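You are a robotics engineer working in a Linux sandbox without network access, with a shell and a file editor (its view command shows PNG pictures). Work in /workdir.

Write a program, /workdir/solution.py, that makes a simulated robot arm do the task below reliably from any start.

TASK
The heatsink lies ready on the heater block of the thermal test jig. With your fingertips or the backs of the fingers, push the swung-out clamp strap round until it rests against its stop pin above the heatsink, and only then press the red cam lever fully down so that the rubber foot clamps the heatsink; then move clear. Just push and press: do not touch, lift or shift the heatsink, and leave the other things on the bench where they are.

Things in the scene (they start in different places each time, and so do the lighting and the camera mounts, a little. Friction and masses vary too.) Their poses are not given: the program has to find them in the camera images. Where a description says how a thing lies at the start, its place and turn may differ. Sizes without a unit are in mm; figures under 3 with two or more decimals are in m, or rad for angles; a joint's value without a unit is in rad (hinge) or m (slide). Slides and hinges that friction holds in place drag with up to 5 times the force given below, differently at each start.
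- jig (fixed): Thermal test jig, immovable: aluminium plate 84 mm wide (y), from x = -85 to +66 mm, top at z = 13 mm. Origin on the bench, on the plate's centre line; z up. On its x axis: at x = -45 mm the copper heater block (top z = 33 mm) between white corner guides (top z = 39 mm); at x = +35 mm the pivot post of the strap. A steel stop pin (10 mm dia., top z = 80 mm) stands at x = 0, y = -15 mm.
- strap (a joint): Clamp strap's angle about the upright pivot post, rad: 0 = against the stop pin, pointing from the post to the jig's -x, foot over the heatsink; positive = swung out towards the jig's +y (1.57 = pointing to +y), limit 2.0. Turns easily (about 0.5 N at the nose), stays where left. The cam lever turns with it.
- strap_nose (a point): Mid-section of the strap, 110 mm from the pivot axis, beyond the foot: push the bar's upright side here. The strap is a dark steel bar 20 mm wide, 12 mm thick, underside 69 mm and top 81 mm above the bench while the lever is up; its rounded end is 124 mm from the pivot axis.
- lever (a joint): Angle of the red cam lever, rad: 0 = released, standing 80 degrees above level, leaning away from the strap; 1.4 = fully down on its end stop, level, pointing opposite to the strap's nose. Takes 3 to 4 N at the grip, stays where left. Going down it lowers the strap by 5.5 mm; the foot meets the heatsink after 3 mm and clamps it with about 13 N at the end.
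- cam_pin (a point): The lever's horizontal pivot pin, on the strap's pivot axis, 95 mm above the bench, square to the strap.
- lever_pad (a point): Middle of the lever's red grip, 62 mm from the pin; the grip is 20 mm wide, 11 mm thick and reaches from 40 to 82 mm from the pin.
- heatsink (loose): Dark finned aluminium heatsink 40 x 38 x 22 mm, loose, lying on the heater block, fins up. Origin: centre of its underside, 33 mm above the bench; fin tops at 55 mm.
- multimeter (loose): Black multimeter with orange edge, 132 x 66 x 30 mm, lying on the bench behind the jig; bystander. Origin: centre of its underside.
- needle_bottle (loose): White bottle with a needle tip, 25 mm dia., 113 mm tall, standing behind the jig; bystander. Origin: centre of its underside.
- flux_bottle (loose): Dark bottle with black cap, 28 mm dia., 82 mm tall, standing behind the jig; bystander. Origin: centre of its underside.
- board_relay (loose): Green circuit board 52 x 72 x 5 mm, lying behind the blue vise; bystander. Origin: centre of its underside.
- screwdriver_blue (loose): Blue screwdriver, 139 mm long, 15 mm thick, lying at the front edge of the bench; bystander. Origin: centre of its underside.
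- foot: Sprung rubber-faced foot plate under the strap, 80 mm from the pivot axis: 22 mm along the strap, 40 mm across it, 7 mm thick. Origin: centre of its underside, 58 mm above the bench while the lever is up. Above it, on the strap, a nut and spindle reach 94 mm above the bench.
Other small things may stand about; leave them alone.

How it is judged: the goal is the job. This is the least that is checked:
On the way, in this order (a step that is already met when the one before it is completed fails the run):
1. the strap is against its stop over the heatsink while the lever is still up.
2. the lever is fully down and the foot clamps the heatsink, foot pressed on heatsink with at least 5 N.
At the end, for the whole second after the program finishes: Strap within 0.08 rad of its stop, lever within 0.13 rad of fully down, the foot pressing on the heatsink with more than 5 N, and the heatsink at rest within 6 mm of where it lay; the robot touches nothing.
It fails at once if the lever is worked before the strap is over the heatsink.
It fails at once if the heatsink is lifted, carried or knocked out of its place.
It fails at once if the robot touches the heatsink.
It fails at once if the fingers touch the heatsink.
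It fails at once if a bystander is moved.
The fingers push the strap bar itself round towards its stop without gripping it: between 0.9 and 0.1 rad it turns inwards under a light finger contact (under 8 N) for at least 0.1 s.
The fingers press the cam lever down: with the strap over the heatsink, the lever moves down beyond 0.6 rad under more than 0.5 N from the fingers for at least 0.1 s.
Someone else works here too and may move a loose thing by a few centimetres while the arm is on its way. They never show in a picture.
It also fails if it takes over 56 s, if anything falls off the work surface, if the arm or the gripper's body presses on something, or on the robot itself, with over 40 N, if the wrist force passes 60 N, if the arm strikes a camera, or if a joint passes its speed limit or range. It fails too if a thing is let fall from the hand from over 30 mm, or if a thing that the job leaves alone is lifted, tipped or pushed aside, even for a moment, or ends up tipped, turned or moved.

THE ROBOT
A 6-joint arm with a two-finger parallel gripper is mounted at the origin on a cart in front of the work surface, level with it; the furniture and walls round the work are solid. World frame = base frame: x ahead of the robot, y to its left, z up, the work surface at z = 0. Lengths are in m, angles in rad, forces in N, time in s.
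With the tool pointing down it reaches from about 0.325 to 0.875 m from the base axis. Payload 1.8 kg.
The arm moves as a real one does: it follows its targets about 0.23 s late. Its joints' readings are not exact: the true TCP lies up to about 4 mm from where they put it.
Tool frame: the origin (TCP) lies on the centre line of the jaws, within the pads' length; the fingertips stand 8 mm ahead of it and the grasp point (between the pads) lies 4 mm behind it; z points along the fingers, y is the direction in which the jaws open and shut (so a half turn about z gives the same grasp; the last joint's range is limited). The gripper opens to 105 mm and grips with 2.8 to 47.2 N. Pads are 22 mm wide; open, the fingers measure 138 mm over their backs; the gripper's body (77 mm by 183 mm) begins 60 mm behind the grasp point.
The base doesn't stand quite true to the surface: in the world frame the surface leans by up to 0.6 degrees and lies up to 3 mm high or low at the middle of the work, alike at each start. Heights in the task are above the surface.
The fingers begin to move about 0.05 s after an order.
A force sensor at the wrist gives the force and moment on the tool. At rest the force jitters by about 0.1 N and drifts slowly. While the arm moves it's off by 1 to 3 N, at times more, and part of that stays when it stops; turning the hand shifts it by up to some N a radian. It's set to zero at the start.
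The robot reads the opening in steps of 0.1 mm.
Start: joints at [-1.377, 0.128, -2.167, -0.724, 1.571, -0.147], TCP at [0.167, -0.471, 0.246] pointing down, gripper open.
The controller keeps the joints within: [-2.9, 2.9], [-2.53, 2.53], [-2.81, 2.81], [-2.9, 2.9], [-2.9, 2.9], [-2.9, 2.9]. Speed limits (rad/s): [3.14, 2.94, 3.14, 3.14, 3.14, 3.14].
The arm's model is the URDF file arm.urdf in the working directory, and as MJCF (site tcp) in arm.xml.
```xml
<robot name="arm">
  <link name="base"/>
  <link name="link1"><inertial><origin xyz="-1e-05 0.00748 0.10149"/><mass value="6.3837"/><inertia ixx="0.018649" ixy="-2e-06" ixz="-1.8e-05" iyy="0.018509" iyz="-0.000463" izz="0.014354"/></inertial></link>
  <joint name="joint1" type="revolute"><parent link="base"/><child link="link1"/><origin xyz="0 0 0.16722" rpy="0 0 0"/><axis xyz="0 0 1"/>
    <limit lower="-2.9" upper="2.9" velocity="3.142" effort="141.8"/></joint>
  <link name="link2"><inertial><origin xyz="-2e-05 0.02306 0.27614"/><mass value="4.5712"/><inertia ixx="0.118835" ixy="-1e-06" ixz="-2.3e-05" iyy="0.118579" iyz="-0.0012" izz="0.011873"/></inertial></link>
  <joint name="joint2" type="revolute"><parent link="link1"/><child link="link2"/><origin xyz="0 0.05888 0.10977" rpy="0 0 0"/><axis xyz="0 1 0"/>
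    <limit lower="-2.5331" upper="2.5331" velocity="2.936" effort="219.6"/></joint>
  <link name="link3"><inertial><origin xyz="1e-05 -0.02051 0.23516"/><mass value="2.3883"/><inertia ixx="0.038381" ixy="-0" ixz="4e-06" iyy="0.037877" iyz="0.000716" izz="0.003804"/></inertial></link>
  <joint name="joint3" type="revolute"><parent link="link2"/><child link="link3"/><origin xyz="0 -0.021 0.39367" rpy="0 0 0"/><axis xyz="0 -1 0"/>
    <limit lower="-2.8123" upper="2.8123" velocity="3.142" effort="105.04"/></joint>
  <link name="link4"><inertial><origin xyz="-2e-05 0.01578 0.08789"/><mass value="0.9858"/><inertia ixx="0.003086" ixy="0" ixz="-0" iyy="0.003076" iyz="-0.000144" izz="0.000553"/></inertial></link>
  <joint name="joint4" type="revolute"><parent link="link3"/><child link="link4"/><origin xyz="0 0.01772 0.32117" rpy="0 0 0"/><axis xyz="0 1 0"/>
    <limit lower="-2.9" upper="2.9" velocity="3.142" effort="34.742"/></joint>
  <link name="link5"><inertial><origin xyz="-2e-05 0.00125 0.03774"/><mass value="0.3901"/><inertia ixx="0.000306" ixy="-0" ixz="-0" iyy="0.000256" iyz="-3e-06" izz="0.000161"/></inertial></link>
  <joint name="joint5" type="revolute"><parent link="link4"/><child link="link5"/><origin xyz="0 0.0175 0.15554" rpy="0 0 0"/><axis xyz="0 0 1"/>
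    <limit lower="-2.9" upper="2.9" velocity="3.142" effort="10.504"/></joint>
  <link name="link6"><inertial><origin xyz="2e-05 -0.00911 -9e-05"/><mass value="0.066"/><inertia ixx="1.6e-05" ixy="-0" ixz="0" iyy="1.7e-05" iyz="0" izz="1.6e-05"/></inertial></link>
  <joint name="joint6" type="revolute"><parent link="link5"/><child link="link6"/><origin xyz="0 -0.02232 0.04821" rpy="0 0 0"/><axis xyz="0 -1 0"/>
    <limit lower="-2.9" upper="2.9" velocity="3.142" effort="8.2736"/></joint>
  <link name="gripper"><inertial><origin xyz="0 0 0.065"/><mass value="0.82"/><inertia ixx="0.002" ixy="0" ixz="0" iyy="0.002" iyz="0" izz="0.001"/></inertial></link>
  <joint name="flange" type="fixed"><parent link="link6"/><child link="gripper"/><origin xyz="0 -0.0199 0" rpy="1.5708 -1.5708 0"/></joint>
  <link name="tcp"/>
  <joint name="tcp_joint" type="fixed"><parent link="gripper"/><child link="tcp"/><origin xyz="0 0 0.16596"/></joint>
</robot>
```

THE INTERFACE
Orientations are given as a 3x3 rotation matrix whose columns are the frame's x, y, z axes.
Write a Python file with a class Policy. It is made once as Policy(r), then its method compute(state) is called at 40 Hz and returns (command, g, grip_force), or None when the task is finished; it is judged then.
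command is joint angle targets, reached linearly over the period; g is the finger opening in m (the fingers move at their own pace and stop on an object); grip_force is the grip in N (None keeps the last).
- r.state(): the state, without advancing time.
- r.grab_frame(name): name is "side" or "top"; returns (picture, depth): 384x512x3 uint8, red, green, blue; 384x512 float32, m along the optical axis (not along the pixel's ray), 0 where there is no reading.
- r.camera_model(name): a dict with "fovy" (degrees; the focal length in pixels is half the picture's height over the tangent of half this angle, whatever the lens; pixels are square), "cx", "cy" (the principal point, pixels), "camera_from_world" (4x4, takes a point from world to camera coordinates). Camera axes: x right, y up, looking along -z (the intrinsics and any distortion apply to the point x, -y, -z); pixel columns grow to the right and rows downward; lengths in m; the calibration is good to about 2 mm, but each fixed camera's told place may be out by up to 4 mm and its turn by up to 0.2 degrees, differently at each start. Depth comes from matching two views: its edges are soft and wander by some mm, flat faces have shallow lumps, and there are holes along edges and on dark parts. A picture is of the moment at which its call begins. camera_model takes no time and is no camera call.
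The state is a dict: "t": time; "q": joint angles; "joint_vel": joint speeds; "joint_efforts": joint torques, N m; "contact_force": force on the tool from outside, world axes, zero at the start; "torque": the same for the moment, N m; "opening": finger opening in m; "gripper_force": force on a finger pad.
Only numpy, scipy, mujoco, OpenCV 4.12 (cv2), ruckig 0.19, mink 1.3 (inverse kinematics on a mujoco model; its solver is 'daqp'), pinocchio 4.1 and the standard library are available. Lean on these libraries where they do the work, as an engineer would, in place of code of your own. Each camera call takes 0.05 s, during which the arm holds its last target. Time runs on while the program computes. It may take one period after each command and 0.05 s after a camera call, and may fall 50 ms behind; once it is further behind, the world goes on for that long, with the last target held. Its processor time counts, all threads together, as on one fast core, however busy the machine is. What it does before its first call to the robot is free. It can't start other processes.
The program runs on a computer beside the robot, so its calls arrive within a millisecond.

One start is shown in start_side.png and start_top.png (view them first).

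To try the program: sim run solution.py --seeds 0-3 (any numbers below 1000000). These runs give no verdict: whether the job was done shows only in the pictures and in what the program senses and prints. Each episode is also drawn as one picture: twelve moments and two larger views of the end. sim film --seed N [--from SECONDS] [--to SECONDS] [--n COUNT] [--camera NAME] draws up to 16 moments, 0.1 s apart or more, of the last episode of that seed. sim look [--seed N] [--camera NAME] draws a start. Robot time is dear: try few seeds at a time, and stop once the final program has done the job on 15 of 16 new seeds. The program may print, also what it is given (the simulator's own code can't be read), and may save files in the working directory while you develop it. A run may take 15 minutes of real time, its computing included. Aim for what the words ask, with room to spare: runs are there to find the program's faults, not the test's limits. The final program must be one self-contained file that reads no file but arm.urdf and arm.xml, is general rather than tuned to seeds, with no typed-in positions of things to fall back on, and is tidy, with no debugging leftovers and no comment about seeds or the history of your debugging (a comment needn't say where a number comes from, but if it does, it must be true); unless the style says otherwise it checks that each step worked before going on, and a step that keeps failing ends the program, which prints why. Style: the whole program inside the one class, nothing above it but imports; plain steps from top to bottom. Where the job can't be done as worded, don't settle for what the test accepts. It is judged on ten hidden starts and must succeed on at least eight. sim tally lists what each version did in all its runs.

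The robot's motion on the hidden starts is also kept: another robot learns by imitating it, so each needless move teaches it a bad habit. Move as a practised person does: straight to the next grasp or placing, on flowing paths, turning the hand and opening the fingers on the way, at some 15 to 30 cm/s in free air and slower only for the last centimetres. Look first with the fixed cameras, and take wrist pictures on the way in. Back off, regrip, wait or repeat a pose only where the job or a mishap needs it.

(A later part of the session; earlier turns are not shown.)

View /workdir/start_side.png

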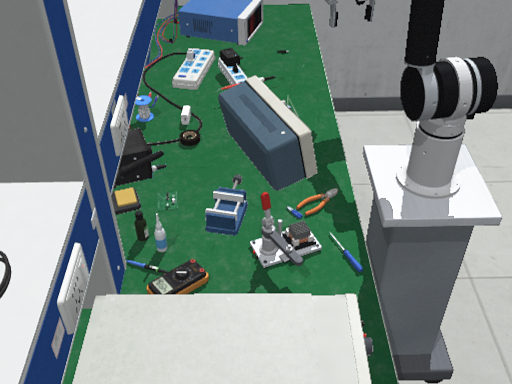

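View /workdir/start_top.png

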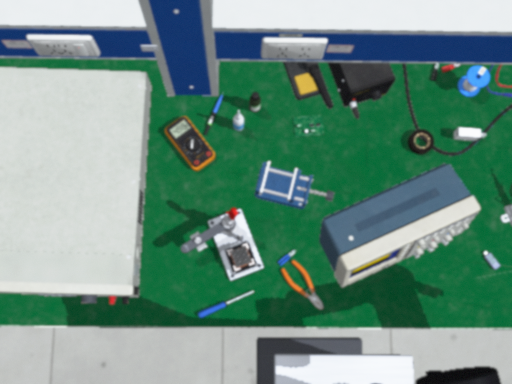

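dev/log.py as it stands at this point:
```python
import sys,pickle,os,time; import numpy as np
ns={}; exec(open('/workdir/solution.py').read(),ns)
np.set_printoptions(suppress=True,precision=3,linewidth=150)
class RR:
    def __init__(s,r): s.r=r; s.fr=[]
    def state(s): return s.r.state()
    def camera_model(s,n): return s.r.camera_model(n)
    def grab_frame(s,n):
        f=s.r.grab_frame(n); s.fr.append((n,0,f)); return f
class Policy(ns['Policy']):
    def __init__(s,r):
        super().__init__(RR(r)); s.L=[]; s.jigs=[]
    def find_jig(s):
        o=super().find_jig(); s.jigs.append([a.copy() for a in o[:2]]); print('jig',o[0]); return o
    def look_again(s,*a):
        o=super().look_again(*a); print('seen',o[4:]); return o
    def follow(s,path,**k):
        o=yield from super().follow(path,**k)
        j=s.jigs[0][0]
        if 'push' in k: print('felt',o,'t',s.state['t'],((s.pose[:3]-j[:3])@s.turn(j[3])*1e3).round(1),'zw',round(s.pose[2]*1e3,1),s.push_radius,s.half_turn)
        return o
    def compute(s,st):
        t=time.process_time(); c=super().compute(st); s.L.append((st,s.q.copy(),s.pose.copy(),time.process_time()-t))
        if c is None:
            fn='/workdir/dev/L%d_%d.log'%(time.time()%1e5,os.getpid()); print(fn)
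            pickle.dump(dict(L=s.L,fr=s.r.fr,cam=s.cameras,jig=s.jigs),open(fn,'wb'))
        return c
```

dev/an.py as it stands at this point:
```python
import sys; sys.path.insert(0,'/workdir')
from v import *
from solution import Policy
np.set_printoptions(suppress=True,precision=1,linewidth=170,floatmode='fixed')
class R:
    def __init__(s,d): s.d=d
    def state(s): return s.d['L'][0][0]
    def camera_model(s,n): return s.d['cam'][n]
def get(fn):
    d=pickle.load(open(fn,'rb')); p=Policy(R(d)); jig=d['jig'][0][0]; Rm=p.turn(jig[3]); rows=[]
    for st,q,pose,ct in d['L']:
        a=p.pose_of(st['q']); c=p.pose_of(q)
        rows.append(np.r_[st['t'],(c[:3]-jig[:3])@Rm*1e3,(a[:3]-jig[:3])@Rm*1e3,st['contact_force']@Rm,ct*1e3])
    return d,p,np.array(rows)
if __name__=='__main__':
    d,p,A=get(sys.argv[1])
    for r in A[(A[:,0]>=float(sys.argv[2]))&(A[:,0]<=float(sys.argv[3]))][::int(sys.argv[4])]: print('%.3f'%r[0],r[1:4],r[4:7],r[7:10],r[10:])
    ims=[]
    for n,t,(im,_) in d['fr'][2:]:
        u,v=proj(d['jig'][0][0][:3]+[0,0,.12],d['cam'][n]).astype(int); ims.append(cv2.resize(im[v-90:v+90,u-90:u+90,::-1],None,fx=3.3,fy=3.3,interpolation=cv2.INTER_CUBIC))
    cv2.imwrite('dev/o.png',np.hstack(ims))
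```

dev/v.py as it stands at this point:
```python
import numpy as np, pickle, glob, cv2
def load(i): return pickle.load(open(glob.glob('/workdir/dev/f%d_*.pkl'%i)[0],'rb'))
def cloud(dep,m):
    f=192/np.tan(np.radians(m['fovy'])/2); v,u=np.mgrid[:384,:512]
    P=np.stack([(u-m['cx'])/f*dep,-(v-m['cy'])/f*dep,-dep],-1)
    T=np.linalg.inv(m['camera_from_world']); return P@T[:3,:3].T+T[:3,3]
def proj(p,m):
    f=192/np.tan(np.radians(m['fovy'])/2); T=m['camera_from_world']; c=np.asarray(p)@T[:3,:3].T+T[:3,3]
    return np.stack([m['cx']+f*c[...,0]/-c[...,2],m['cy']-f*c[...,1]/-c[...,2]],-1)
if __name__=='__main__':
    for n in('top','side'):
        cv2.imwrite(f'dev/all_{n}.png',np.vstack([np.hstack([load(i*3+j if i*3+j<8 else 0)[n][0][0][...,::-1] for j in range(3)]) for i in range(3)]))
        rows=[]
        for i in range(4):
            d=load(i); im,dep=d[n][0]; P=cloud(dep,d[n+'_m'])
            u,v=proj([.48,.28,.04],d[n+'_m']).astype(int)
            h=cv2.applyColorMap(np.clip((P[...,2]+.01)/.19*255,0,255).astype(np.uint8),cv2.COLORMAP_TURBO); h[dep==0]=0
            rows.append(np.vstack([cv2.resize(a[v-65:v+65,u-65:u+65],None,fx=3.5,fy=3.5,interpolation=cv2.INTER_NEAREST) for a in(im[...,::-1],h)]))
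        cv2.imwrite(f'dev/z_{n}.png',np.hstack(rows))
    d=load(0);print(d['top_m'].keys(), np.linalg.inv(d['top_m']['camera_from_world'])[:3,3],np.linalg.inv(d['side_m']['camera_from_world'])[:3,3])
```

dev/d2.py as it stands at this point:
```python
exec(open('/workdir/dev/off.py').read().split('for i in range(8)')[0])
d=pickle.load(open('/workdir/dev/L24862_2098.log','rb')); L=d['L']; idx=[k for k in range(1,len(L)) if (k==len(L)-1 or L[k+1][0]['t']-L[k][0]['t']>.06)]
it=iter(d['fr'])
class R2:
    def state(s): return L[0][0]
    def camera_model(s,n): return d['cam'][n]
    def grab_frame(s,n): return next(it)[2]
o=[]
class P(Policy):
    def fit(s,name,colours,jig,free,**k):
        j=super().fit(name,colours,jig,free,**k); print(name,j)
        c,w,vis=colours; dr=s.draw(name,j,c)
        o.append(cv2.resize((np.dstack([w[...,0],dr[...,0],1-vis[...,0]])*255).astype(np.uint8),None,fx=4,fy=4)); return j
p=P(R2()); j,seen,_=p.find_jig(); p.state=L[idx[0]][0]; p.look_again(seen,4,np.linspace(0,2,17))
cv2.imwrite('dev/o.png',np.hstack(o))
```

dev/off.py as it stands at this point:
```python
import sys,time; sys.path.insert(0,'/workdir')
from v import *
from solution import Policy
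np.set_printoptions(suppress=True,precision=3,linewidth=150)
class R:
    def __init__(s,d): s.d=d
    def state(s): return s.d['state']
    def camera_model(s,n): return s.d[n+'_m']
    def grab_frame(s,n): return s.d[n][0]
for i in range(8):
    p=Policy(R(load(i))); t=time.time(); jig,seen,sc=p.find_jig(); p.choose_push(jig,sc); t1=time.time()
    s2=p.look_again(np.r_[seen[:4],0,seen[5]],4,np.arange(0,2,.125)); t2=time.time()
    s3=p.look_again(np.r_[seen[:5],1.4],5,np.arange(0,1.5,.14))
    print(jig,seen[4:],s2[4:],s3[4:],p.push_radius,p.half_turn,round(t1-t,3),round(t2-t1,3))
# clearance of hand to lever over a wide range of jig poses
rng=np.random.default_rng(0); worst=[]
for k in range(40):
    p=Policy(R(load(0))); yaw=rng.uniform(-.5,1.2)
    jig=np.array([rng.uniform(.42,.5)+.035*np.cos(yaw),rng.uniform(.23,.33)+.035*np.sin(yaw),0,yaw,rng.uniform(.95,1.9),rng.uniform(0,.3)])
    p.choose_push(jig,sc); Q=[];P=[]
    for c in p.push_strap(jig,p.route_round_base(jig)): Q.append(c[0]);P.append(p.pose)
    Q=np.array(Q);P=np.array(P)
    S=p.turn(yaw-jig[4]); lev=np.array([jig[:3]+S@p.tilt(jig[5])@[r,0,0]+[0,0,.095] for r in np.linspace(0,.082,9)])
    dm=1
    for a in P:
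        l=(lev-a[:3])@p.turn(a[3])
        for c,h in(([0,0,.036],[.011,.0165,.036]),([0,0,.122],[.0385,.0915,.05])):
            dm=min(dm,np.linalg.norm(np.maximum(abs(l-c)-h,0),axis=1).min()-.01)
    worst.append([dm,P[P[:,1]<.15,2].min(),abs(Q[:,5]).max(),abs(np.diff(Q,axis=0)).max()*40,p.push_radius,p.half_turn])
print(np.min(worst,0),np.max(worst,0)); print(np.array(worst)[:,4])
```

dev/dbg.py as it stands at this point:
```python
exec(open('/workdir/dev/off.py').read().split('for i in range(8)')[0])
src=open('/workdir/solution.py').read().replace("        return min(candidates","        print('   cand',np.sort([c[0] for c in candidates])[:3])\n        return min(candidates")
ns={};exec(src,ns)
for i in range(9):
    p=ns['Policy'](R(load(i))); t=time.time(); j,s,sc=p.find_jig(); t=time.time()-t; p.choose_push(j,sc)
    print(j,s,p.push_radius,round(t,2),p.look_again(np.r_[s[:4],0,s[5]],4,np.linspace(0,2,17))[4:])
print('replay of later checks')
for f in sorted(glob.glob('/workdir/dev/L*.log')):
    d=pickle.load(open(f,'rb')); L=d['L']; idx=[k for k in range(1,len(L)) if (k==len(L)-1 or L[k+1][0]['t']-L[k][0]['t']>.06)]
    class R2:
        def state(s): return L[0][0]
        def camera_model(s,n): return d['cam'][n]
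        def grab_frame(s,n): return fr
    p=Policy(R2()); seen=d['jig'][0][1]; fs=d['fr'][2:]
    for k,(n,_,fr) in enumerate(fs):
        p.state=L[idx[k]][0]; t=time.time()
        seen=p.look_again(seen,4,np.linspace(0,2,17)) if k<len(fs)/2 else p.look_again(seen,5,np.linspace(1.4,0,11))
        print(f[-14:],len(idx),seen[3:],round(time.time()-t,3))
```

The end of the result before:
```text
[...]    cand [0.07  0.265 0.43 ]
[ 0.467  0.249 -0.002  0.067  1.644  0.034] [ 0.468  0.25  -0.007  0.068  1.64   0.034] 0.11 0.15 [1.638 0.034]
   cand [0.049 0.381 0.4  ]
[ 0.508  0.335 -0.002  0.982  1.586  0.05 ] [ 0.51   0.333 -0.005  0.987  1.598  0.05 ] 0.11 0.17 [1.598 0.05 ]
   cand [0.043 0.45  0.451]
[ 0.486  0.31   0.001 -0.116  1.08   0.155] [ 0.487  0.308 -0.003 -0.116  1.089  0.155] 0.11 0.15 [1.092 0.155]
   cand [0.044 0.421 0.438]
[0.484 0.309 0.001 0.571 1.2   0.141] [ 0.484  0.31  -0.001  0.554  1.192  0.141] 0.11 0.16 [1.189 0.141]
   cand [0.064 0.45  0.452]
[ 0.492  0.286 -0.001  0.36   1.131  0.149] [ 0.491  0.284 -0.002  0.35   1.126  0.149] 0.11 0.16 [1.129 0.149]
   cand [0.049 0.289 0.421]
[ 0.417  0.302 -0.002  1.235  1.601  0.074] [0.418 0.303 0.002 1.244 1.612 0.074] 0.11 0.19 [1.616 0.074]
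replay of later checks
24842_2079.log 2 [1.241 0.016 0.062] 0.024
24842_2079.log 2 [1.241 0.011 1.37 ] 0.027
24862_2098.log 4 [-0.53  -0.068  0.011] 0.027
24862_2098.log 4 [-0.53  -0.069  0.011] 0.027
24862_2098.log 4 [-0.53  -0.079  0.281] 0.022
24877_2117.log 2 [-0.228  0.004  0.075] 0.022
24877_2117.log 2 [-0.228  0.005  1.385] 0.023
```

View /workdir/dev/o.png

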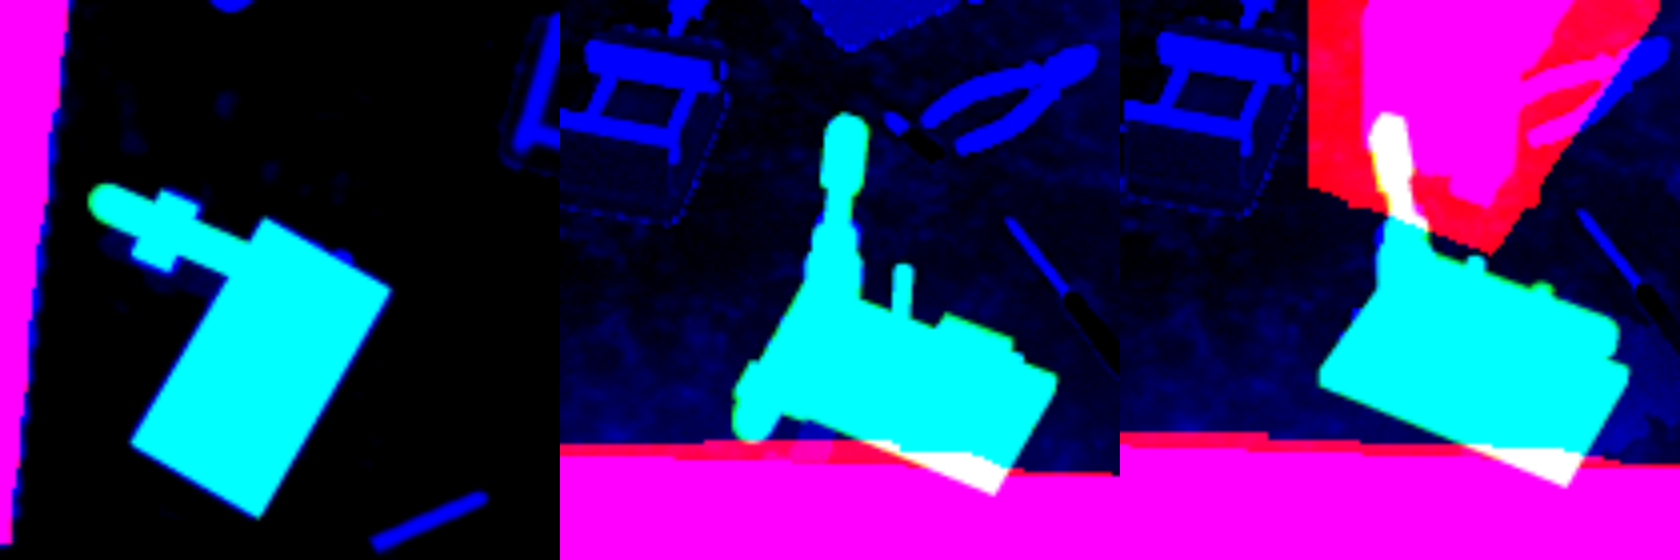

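```bash
cd /workdir; sim run solution.py --seeds 209-209; sim run solution.py --seeds 300-307
```

```text
seed 209: ran (13.63 s, 0.13 s of it while the program computed)
  peaks (forces smoothed over 0.04 s; joint_speed as a share of its limit): {'wrist_N': 24.28, 'joint_speed': 0.25}
  printed:
    Clamped: strap seen at -0.019 rad, lever at 1.358 rad
seed 209 drawn, picture: /workdir/pics/film_27_209.png
1 run
seed 300: ran (13.43 s, 0.13 s of it while the program computed)
  peaks (forces smoothed over 0.04 s; joint_speed as a share of its limit): {'wrist_N': 21.98, 'joint_speed': 0.28}
  printed:
    Clamped: strap seen at 0.015 rad, lever at 1.360 rad
seed 301: ran (13.23 s, 0.13 s of it while the program computed)
  peaks (forces smoothed over 0.04 s; joint_speed as a share of its limit): {'wrist_N': 23.81, 'joint_speed': 0.28}
  printed:
    Clamped: strap seen at 0.014 rad, lever at 1.398 rad
seed 302: ran (13.82 s, 0.14 s of it while the program computed)
  peaks (forces smoothed over 0.04 s; joint_speed as a share of its limit): {'wrist_N': 19.69, 'joint_speed': 0.3}
  printed:
    Clamped: strap seen at 0.018 rad, lever at 1.394 rad
seed 303: ran (13.19 s, 0.14 s of it while the program computed)
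  peaks (forces smoothed over 0.04 s; joint_speed as a share of its limit): {'wrist_N': 20.35, 'joint_speed': 0.3}
  printed:
    Clamped: strap seen at 0.005 rad, lever at 1.384 rad
seed 304: ran (13.25 s, 0.12 s of it while the program computed)
  peaks (forces smoothed over 0.04 s; joint_speed as a share of its limit): {'wrist_N': 21.77, 'joint_speed': 0.32}
  printed:
    Clamped: strap seen at 0.007 rad, lever at 1.377 rad
seed 305: ran (13.22 s, 0.1 s of it while the program computed)
  peaks (forces smoothed over 0.04 s; joint_speed as a share of its limit): {'wrist_N': 22.87, 'joint_speed': 0.3}
  printed:
    Clamped: strap seen at 0.007 rad, lever at 1.399 rad
seed 306: ran (13.09 s, 0.14 s of it while the program computed)
  peaks (forces smoothed over 0.04 s; joint_speed as a share of its limit): {'wrist_N': 23.12, 'joint_speed': 0.27}
  printed:
    Clamped: strap seen at -0.011 rad, lever at 1.376 rad
seed 307: ran (13.94 s, 0.12 s of it while the program computed)
  peaks (forces smoothed over 0.04 s; joint_speed as a share of its limit): {'wrist_N': 21.75, 'joint_speed': 0.32}
  printed:
    Clamped: strap seen at 0.007 rad, lever at 1.344 rad
seed 300 drawn, picture: /workdir/pics/film_35_300.png
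seed 301 drawn, picture: /workdir/pics/film_35_301.png
seed 302 drawn, picture: /workdir/pics/film_35_302.png
seed 303 drawn, picture: /workdir/pics/film_35_303.png
seed 304 drawn, picture: /workdir/pics/film_35_304.png
seed 305 drawn, picture: /workdir/pics/film_35_305.png
seed 306 drawn, picture: /workdir/pics/film_35_306.png
seed 307 drawn, picture: /workdir/pics/film_35_307.png
8 run
```

```bash
cd /workdir; sim run solution.py --seeds 308-315; python - <<'E'
import cv2,glob,numpy as np
ims=[]
for s in range(300,316):
    im=cv2.imread(glob.glob(f'pics/film_*_{s}.png')[0]); ims.append(cv2.putText(cv2.resize(im[850:1050,770:1030],None,fx=1.7,fy=1.7,interpolation=cv2.INTER_CUBIC),str(s),(5,20),0,.7,(255,255,255),2))
cv2.imwrite('dev/o.png',np.vstack([np.hstack(ims[i:i+4]) for i in range(0,16,4)]))
E
sim tally
```

View /workdir/dev/o.png

```text
seed 308: ran (13.5 s, 0.15 s of it while the program computed)
  peaks (forces smoothed over 0.04 s; joint_speed as a share of its limit): {'wrist_N': 21.39, 'joint_speed': 0.29}
  printed:
    Clamped: strap seen at 0.019 rad, lever at 1.393 rad
seed 309: ran (12.71 s, 0.16 s of it while the program computed)
  peaks (forces smoothed over 0.04 s; joint_speed as a share of its limit): {'wrist_N': 23.0, 'joint_speed': 0.31}
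  printed:
    Clamped: strap seen at 0.003 rad, lever at 1.393 rad
seed 310: ran (13.91 s, 0.16 s of it while the program computed)
  peaks (forces smoothed over 0.04 s; joint_speed as a share of its limit): {'wrist_N': 22.8, 'joint_speed': 0.31}
  printed:
    Clamped: strap seen at -0.011 rad, lever at 1.304 rad
seed 311: ran (12.8 s, 0.17 s of it while the program computed)
  peaks (forces smoothed over 0.04 s; joint_speed as a share of its limit): {'wrist_N': 23.98, 'joint_speed': 0.3}
  printed:
    Clamped: strap seen at 0.009 rad, lever at 1.340 rad
seed 312: ran (12.74 s, 0.12 s of it while the program computed)
  peaks (forces smoothed over 0.04 s; joint_speed as a share of its limit): {'wrist_N': 25.91, 'joint_speed': 0.29}
  printed:
    Clamped: strap seen at 0.011 rad, lever at 1.389 rad
seed 313: ran (13.81 s, 0.13 s of it while the program computed)
  peaks (forces smoothed over 0.04 s; joint_speed as a share of its limit): {'wrist_N': 21.23, 'joint_speed': 0.3}
  printed:
    Clamped: strap seen at 0.045 rad, lever at 1.398 rad
seed 314: ran (13.19 s, 0.14 s of it while the program computed)
  peaks (forces smoothed over 0.04 s; joint_speed as a share of its limit): {'wrist_N': 23.13, 'joint_speed': 0.27}
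  printed:
    Clamped: strap seen at 0.011 rad, lever at 1.349 rad
seed 315: ran (13.92 s, 0.12 s of it while the program computed)
  peaks (forces smoothed over 0.04 s; joint_speed as a share of its limit): {'wrist_N': 20.74, 'joint_speed': 0.31}
  printed:
    Clamped: strap seen at 0.006 rad, lever at 1.400 rad
seed 308 drawn, picture: /workdir/pics/film_43_308.png
seed 309 drawn, picture: /workdir/pics/film_43_309.png
seed 310 drawn, picture: /workdir/pics/film_43_310.png
seed 311 drawn, picture: /workdir/pics/film_43_311.png
seed 312 drawn, picture: /workdir/pics/film_43_312.png
seed 313 drawn, picture: /workdir/pics/film_43_313.png
seed 314 drawn, picture: /workdir/pics/film_43_314.png
seed 315 drawn, picture: /workdir/pics/film_43_315.png
8 run
version 1, dev/grab.py: 9 runs, on seeds 0-7,106; peak wrist force 0 N, highest fall 0 mm, largest shift of a thing to be left alone 0 mm
version 2, dev/log.py: 1 runs, on seeds 1; peak wrist force 20 N, highest fall 0 mm, largest shift of a thing to be left alone 0 mm
version 3, dev/log.py: 7 runs, on seeds 2-5,106,209,224; peak wrist force 23 N, highest fall 0 mm, largest shift of a thing to be left alone 0 mm
version 4, dev/fault.py: 1 runs, on seeds 0; peak wrist force 23 N, highest fall 0 mm, largest shift of a thing to be left alone 0 mm
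version 5, solution.py: 8 runs, on seeds 100-107; peak wrist force 24 N, highest fall 0 mm, largest shift of a thing to be left alone 0 mm
version 6, solution.py as it stands: 17 runs, on seeds 209,300-315; peak wrist force 26 N, highest fall 0 mm, largest shift of a thing to be left alone 0 mm
```

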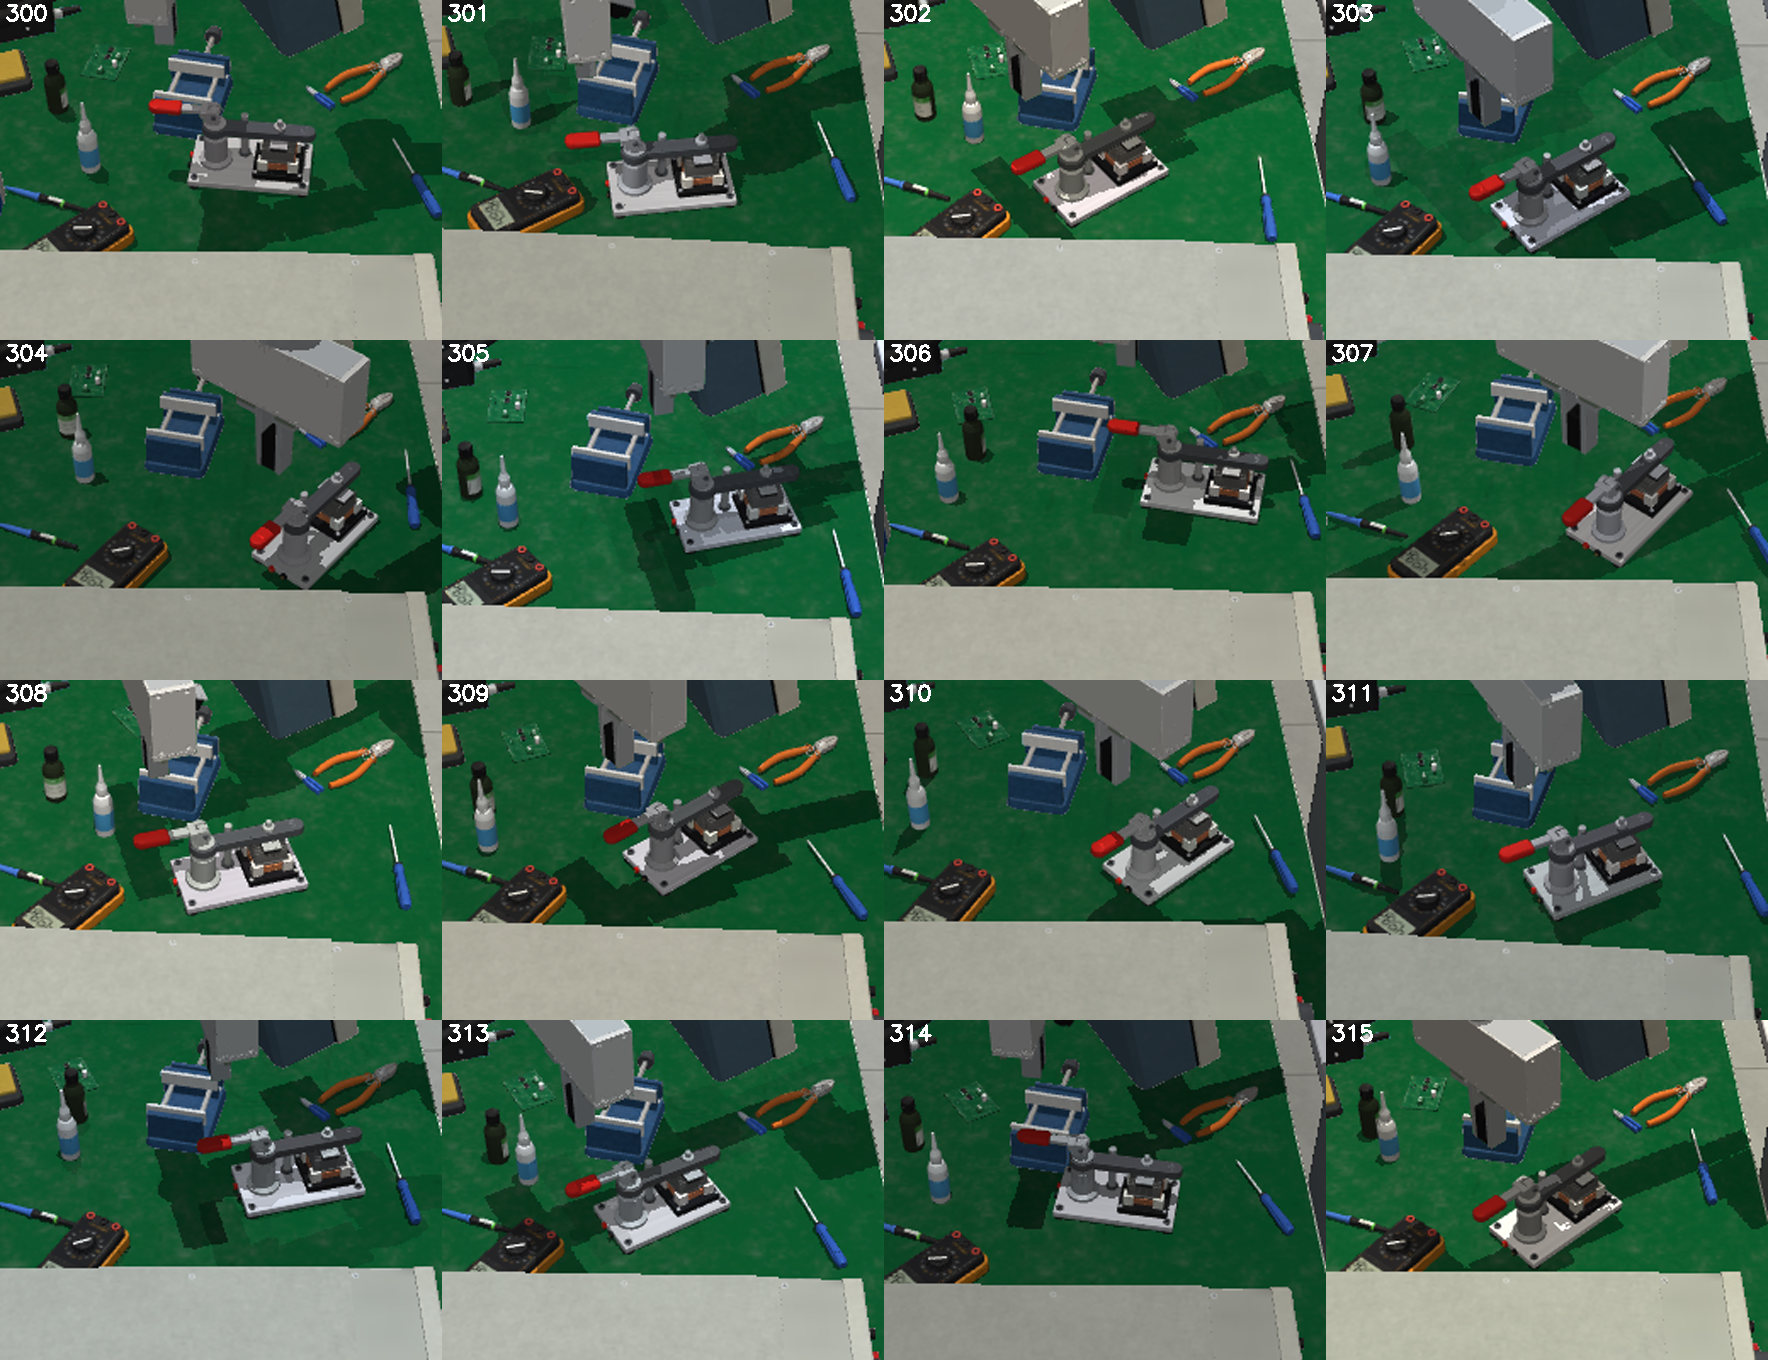

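```bash
cd /workdir; sim film --seed 313 --from 9.0 --to 13.8 --n 4 --camera side; sim film --seed 310 --from 11.3 --to 13.9 --n 4 --camera side; python -c "
import cv2,glob
for f in glob.glob('pics/part_31*'): print(f,cv2.imread(f).shape)"
```

```text
picture: /workdir/pics/part_1_313.png
picture: /workdir/pics/part_2_310.png
```

```bash
cd /workdir; python - <<'E'
import cv2,numpy as np
rows=[]
for f in('pics/part_1_313.png','pics/part_2_310.png'):
    im=cv2.imread(f);print(im.shape)
    H,W=im.shape[:2]; nc=4 if W/H>3 else 2; w=W//nc; h=w*3//4
    t=[im[(k//nc)*h:(k//nc+1)*h,(k%nc)*w:(k%nc+1)*w] for k in range(4)]
    rows.append(np.hstack([cv2.resize(a[int(.48*h):int(.78*h),int(.39*w):int(.66*w)],(460,384),interpolation=cv2.INTER_CUBIC) for a in t]))
cv2.imwrite('dev/o.png',np.vstack(rows))
E
```

View /workdir/dev/o.png

```text
(900, 1200, 3)
(900, 1200, 3)
```

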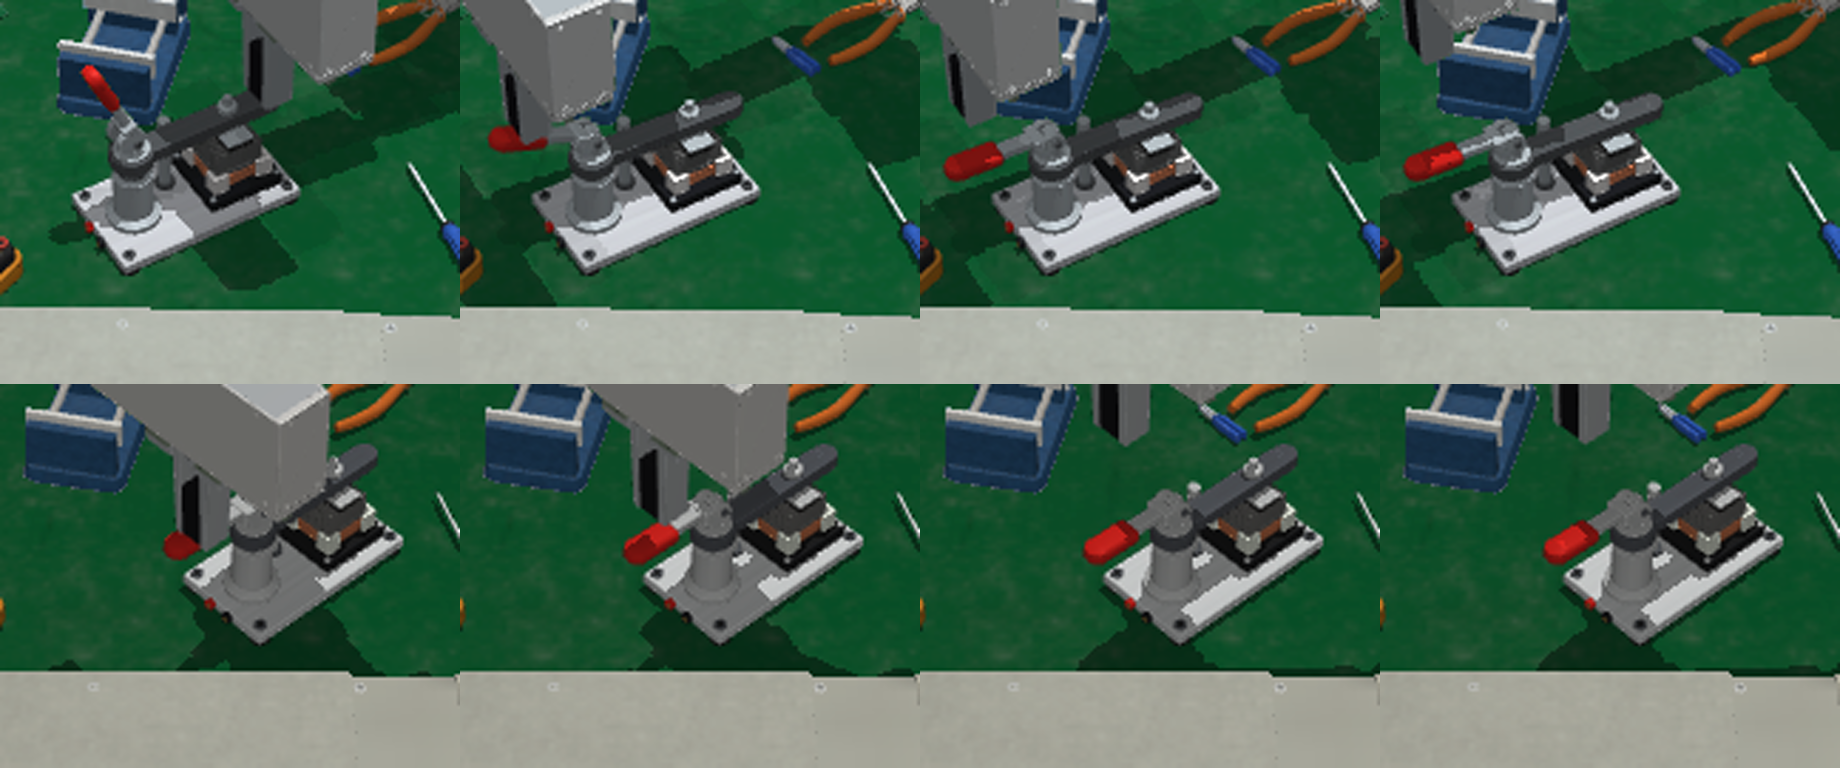

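```bash
cd /workdir; rm dev/L*.log; cat dev/log.py > dev/creep.py; cat >> dev/creep.py <<'E'
Base=Policy
class Policy(Base):
    def tip(s):
        c,_=s.look('side'); sd=s.jigs[0][1]
        p=sd[:3]+s.turn(sd[3])@[.078,0,.095]; u,v=s.project('side',p).round().astype(int)
        w=c[v-12:v+12,u-12:u+1,1]; r,k=np.indices(w.shape)
        print('t %.2f tip row %.2f col %.2f area %.0f'%(s.r.state()['t'],(w*r).sum()/w.sum(),(w*k).sum()/w.sum(),w.sum()),s.state['contact_force'].round(1))
    def lift_clear(s,jig):
        s.tip()
        for i,c in enumerate(super().lift_clear(jig)):
            if i in(4,12,20,28): s.tip()
            yield c
    def job(s):
        yield from super().job()
        for i in range(121):
            if i%20==0: s.tip()
            yield s.command(s.pose)
        sd=s.jigs[0][1].copy(); sd[4]=0; s.look_again(sd,5,np.linspace(1.4,0,11))
E
sim run dev/creep.py --seeds 310-310
```

```text
seed 310: ran (17.58 s, 0.16 s of it while the program computed)
  peaks (forces smoothed over 0.04 s; joint_speed as a share of its limit): {'wrist_N': 27.51, 'joint_speed': 0.31}
  printed:
    jig [ 0.421  0.322 -0.001  0.713  1.449  0.076]
    felt True t 8.1833 [-111.1   21.7   72. ] zw 71.3 0.11 0.0
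    seen [-0.007  0.076]
    felt True t 11.6583 [ 54.7   1.3 105.6] zw 104.9 0.11 0.0
    t 11.71 tip row 8.44 col 11.60 area 10 [-7.6 -5.  10.2]
    t 11.86 tip row 8.51 col 11.61 area 10 [-15.7 -10.7  21.2]
    t 12.11 tip row 8.45 col 11.58 area 10 [-1.3  0.2 -0.5]
    t 12.36 tip row 8.35 col 11.59 area 10 [-1.4 -0.3 -0.1]
    t 12.61 tip row 8.36 col 11.59 area 11 [-1.8  0.  -0.8]
    seen [-0.011  1.306]
    Clamped: strap seen at -0.011 rad, lever at 1.306 rad
    t 12.91 tip row 8.35 col 11.59 area 11 [-1.4 -0.5 -0.3]
    t 13.46 tip row 8.35 col 11.59 area 11 [-1.5 -0.1 -0.1]
    t 14.01 tip row 8.34 col 11.59 area 11 [-1.8 -0.3  0.1]
    t 14.56 tip row 8.35 col 11.59 area 11 [-1.6 -0.2  0. ]
    t 15.11 tip row 8.35 col 11.59 area 11 [-1.5 -0.2 -0.1]
    t 15.66 tip row 8.35 col 11.59 area 11 [-1.5 -0.4  0.2]
    t 16.21 tip row 8.34 col 11.59 area 11 [-1.4 -0.3 -0. ]
    seen [-0.011  1.307]
    /workdir/dev/L25465_2605.log
seed 310 drawn, picture: /workdir/pics/film_44_310.png
1 run
```

```bash
cd /workdir; sim run dev/log.py --seeds 313-313 | grep -v peaks; cat > dev/d3.py <<'E'
exec(open('/workdir/dev/off.py').read().split('for i in range(8)')[0])
rows=[]
for f in sorted(glob.glob('/workdir/dev/L*.log')):
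    d=pickle.load(open(f,'rb')); L=d['L']
    fr=d['fr']; fr=fr[:3]+[fr[-1]]; it=iter(fr)
    idx=[k for k in range(1,len(L)-1) if L[k+1][0]['t']-L[k][0]['t']>.06][0]
    class R2:
        def state(s): return L[0][0]
        def camera_model(s,n): return d['cam'][n]
        def grab_frame(s,n): return next(it)[2]
    o=[]
    class P(Policy):
        def fit(s,name,cut,jig,free,**k):
            j=super().fit(name,cut,jig,free,**k); print(name,j)
            c,w,vis=cut; dr=s.draw(name,j,c)
            e=(dr-w)*vis; im=np.dstack([.5-e[...,0]/2,.5+e[...,1]/2,.5+e[...,0]/2])
            o.append(cv2.resize((im[20:125,20:125]*255).astype(np.uint8),None,fx=4.3,fy=4.3,interpolation=0)); return j
    p=P(R2()); j,seen,_=p.find_jig(); p.state=L[idx][0]; seen=p.look_again(seen,4,np.linspace(0,2,17)); p.state=L[-1][0]; p.look_again(seen,5,np.linspace(1.4,0,11))
    rows.append(np.hstack(o))
cv2.imwrite('dev/o.png',np.vstack(rows))
E
python dev/d3.py
```

View /workdir/dev/o.png

```text
seed 313: ran (13.81 s, 0.13 s of it while the program computed)
  printed:
    jig [ 0.535  0.314 -0.     0.514  1.491  0.21 ]
    felt True t 8.1583 [-110.9   22.7   72. ] zw 71.7 0.11 0.0
    seen [0.013 0.21 ]
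    felt True t 11.5583 [ 54.6   1.2 105.7] zw 105.4 0.11 0.0
    seen [0.045 1.398]
    Clamped: strap seen at 0.045 rad, lever at 1.398 rad
    /workdir/dev/L25487_2639.log
seed 313 drawn, picture: /workdir/pics/film_45_313.png
1 run
top [ 0.423  0.321 -0.003  0.713  1.449  0.076]
side [ 0.419  0.323 -0.     0.703  1.436  0.076]
side [ 0.419  0.323 -0.     0.703 -0.007  0.076]
side [ 0.419  0.323 -0.     0.703 -0.01   1.307]
top [0.535 0.319 0.    0.514 1.491 0.21 ]
side [ 0.534  0.31  -0.001  0.526  1.507  0.21 ]
side [ 0.534  0.31  -0.001  0.526  0.013  0.21 ]
side [ 0.534  0.31  -0.001  0.526  0.045  1.398]
```

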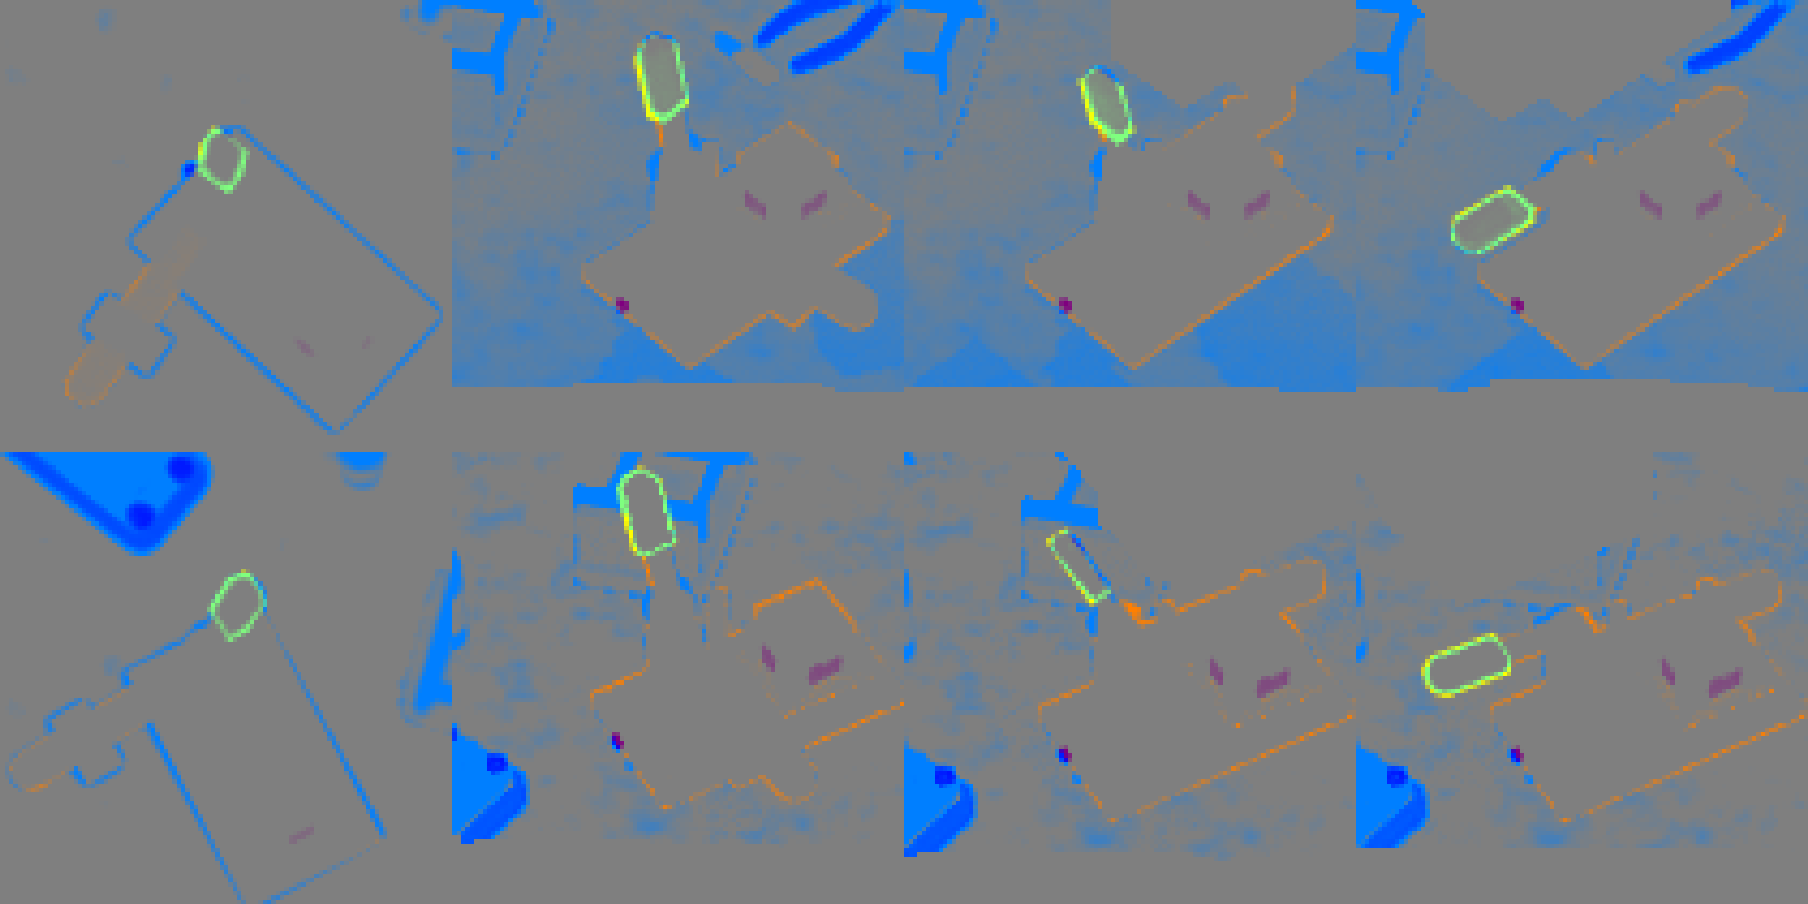

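```bash
cd /workdir; python dev/an.py dev/L25487_2639.log 9.3 12.2 2; python - <<'E'
import pickle,cv2,numpy as np
d=pickle.load(open('dev/L25487_2639.log','rb'))
import sys; sys.path.insert(0,'dev'); from v import proj
u,v=proj(d['jig'][0][0][:3]+[-.03,0,.08],d['cam']['side']).astype(int)
cv2.imwrite('dev/o.png',np.hstack([cv2.resize(f[2][0][v-40:v+30,u-50:u+50,::-1],None,fx=9,fy=9,interpolation=cv2.INTER_CUBIC) for f in d['fr'][2:]]))
E
```

View /workdir/dev/o.png

```text
9.308 [-19.3  -1.3 160.8] [-59.1  11.4 151.7] [ 0.6  0.0 -0.6] [0.0]
9.358 [-14.2  -1.5 161.0] [-50.8   9.2 157.1] [ 0.2 -0.3  0.1] [0.0]
9.408 [-10.6  -1.6 161.1] [-42.7   7.5 161.2] [ 0.4 -0.3 -0.4] [0.0]
9.458 [ -8.7  -1.6 161.1] [-35.3   6.3 163.6] [1.5 0.0 0.6] [0.0]
9.508 [ -7.8  -1.6 161.2] [-28.9   5.4 164.7] [ 1.2 -0.4 -0.2] [0.0]
9.608 [ -7.1  -1.6 161.0] [-19.4   4.3 165.2] [0.7 0.1 0.1] [0.0]
9.658 [ -4.9  -1.5 160.6] [-16.1   4.0 165.0] [ 0.9  0.6 -0.5] [0.0]
9.708 [ -1.2  -1.4 160.0] [-13.5   3.0 164.6] [ 0.6  0.1 -0.1] [0.3]
9.758 [  3.3  -1.2 159.2] [-11.3   2.0 164.0] [ 0.5  0.2 -0.3] [0.0]
9.808 [  7.7  -1.1 158.4] [ -9.0   1.2 163.4] [-0.1 -0.0 -0.3] [0.0]
9.858 [ 11.9  -0.9 157.1] [ -6.2   0.5 162.8] [ 0.2 -0.0  0.2] [0.0]
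9.908 [ 16.1  -0.8 155.4] [ -2.9  -0.0 162.1] [ 0.7 -0.8  0.5] [0.0]
9.958 [ 20.1  -0.6 153.5] [  0.7  -0.4 161.1] [ 0.6 -0.4  0.4] [0.0]
10.008 [ 24.0  -0.5 151.2] [  4.6  -0.8 159.9] [ 0.9 -0.1  0.1] [0.0]
10.058 [ 27.8  -0.3 148.7] [  8.5  -1.1 158.4] [-1.6  2.2  1.9] [0.0]
10.108 [ 31.3  -0.2 145.9] [ 12.4  -1.5 156.7] [-1.3  2.1  2.2] [0.0]
10.158 [ 34.7  -0.1 143.0] [ 16.4  -1.9 154.8] [-1.2  1.6  1.8] [0.0]
10.208 [ 37.8   0.1 139.8] [ 20.2  -2.3 152.6] [-1.0  2.0  2.1] [0.0]
10.258 [ 40.7   0.2 136.3] [ 24.0  -2.7 150.3] [-1.1  1.9  2.2] [0.0]
10.308 [ 43.4   0.4 132.7] [ 27.5  -3.1 147.7] [-0.7  2.0  1.7] [0.0]
10.358 [ 45.9   0.5 129.0] [ 30.9  -3.4 144.8] [-0.7  1.6  1.2] [0.0]
10.408 [ 48.0   0.7 125.0] [ 34.0  -3.7 141.6] [0.2 1.1 2.0] [0.0]
10.458 [ 49.9   0.8 120.9] [ 36.8  -3.9 138.3] [ 1.2 -0.1  3.7] [0.0]
10.508 [ 51.4   0.9 117.1] [ 39.3  -3.7 134.7] [ 1.3 -1.3  3.8] [0.0]
10.558 [ 52.2   1.0 114.7] [ 41.9  -3.4 131.1] [ 0.0 -2.2  2.4] [0.0]
10.608 [ 52.6   1.1 113.4] [ 44.2  -2.8 127.3] [ 0.1 -2.7  2.4] [0.0]
10.658 [ 52.8   1.1 112.9] [ 46.1  -2.2 123.4] [-0.4 -2.6  1.9] [0.0]
10.708 [ 52.9   1.1 112.3] [ 47.7  -1.5 119.9] [-0.7 -2.0  2.4] [0.0]
10.758 [ 53.1   1.1 111.7] [ 48.8  -0.8 117.0] [-0.7 -2.1  2.0] [0.0]
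10.808 [ 53.2   1.2 111.1] [ 49.7  -0.3 114.9] [-1.4 -2.1  2.0] [0.0]
10.858 [ 53.4   1.2 110.5] [ 50.5   0.1 113.7] [-1.8 -1.5  1.9] [0.0]
10.908 [ 53.5   1.2 110.0] [ 51.2   0.4 112.9] [-2.3 -1.6  2.0] [0.0]
10.958 [ 53.7   1.2 109.4] [ 51.8   0.7 112.4] [-1.7 -0.9  2.1] [0.0]
11.008 [ 53.8   1.2 108.8] [ 52.3   0.9 112.0] [-1.6 -0.6  2.1] [0.0]
11.058 [ 53.9   1.2 108.2] [ 52.7   1.0 111.6] [-1.5 -0.5  1.8] [0.0]
11.108 [ 54.0   1.3 107.6] [ 53.1   1.1 111.1] [-1.5 -1.0  2.0] [0.2]
11.158 [ 54.1   1.3 107.0] [ 53.4   1.1 110.5] [-1.6 -0.8  2.4] [0.0]
11.208 [ 54.2   1.3 106.4] [ 53.5   1.2 109.8] [-1.6 -1.3  2.4] [0.0]
11.258 [ 54.3   1.3 105.8] [ 53.7   1.2 109.1] [-1.6 -1.1  2.0] [0.0]
11.308 [ 54.4   1.3 105.2] [ 53.8   1.2 108.4] [-1.6 -1.2  2.2] [0.0]
11.358 [ 54.5   1.4 104.7] [ 54.0   1.2 107.8] [-1.5 -0.9  2.5] [0.0]
11.408 [ 54.6   1.4 104.1] [ 54.1   1.3 107.1] [-1.9 -0.8  2.4] [0.0]
11.458 [ 54.7   1.4 103.5] [ 54.2   1.2 106.5] [-1.8 -0.7  2.4] [0.1]
11.508 [ 54.8   1.4 102.9] [ 54.4   1.3 106.0] [-3.2 -0.6  4.7] [0.0]
11.558 [ 54.6   1.2 106.1] [ 54.6   1.2 105.7] [-8.5  0.1 10.1] [0.0]
11.608 [ 54.6   1.2 107.4] [ 54.8   1.2 105.4] [-12.4   0.4  14.4] [0.0]
11.658 [ 54.6   1.2 110.4] [ 54.8   1.2 105.3] [-14.0   0.7  15.7] [0.0]
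11.708 [ 54.6   1.2 114.8] [ 54.9   1.2 105.4] [-14.4   0.5  15.3] [0.0]
11.758 [ 54.6   1.2 120.8] [ 54.9   1.2 105.4] [-15.2   0.6  14.6] [0.0]
11.808 [ 54.6   1.2 128.3] [ 55.1   1.2 105.6] [-8.9  0.5  9.7] [0.0]
11.858 [ 54.6   1.2 137.2] [ 55.1   1.2 106.1] [-0.3 -0.1  0.8] [0.0]
11.908 [ 54.6   1.2 146.2] [ 54.4   1.5 107.6] [ 0.2  0.3 -0.7] [0.0]
11.958 [ 54.6   1.2 155.2] [ 53.7   1.5 111.3] [-0.1 -0.3 -1.0] [0.0]
12.008 [ 54.6   1.2 164.2] [ 53.7   1.5 117.9] [ 0.2 -0.2 -0.8] [0.0]
12.058 [ 54.6   1.2 173.2] [ 54.4   1.5 126.7] [ 1.4 -0.1 -0.0] [0.0]
12.108 [ 54.6   1.2 182.2] [ 55.2   1.4 135.9] [ 1.1 -0.4 -0.5] [0.0]
12.158 [ 54.6   1.2 190.5] [ 55.6   1.4 145.0] [ 0.9 -0.1 -0.7] [0.0]
```

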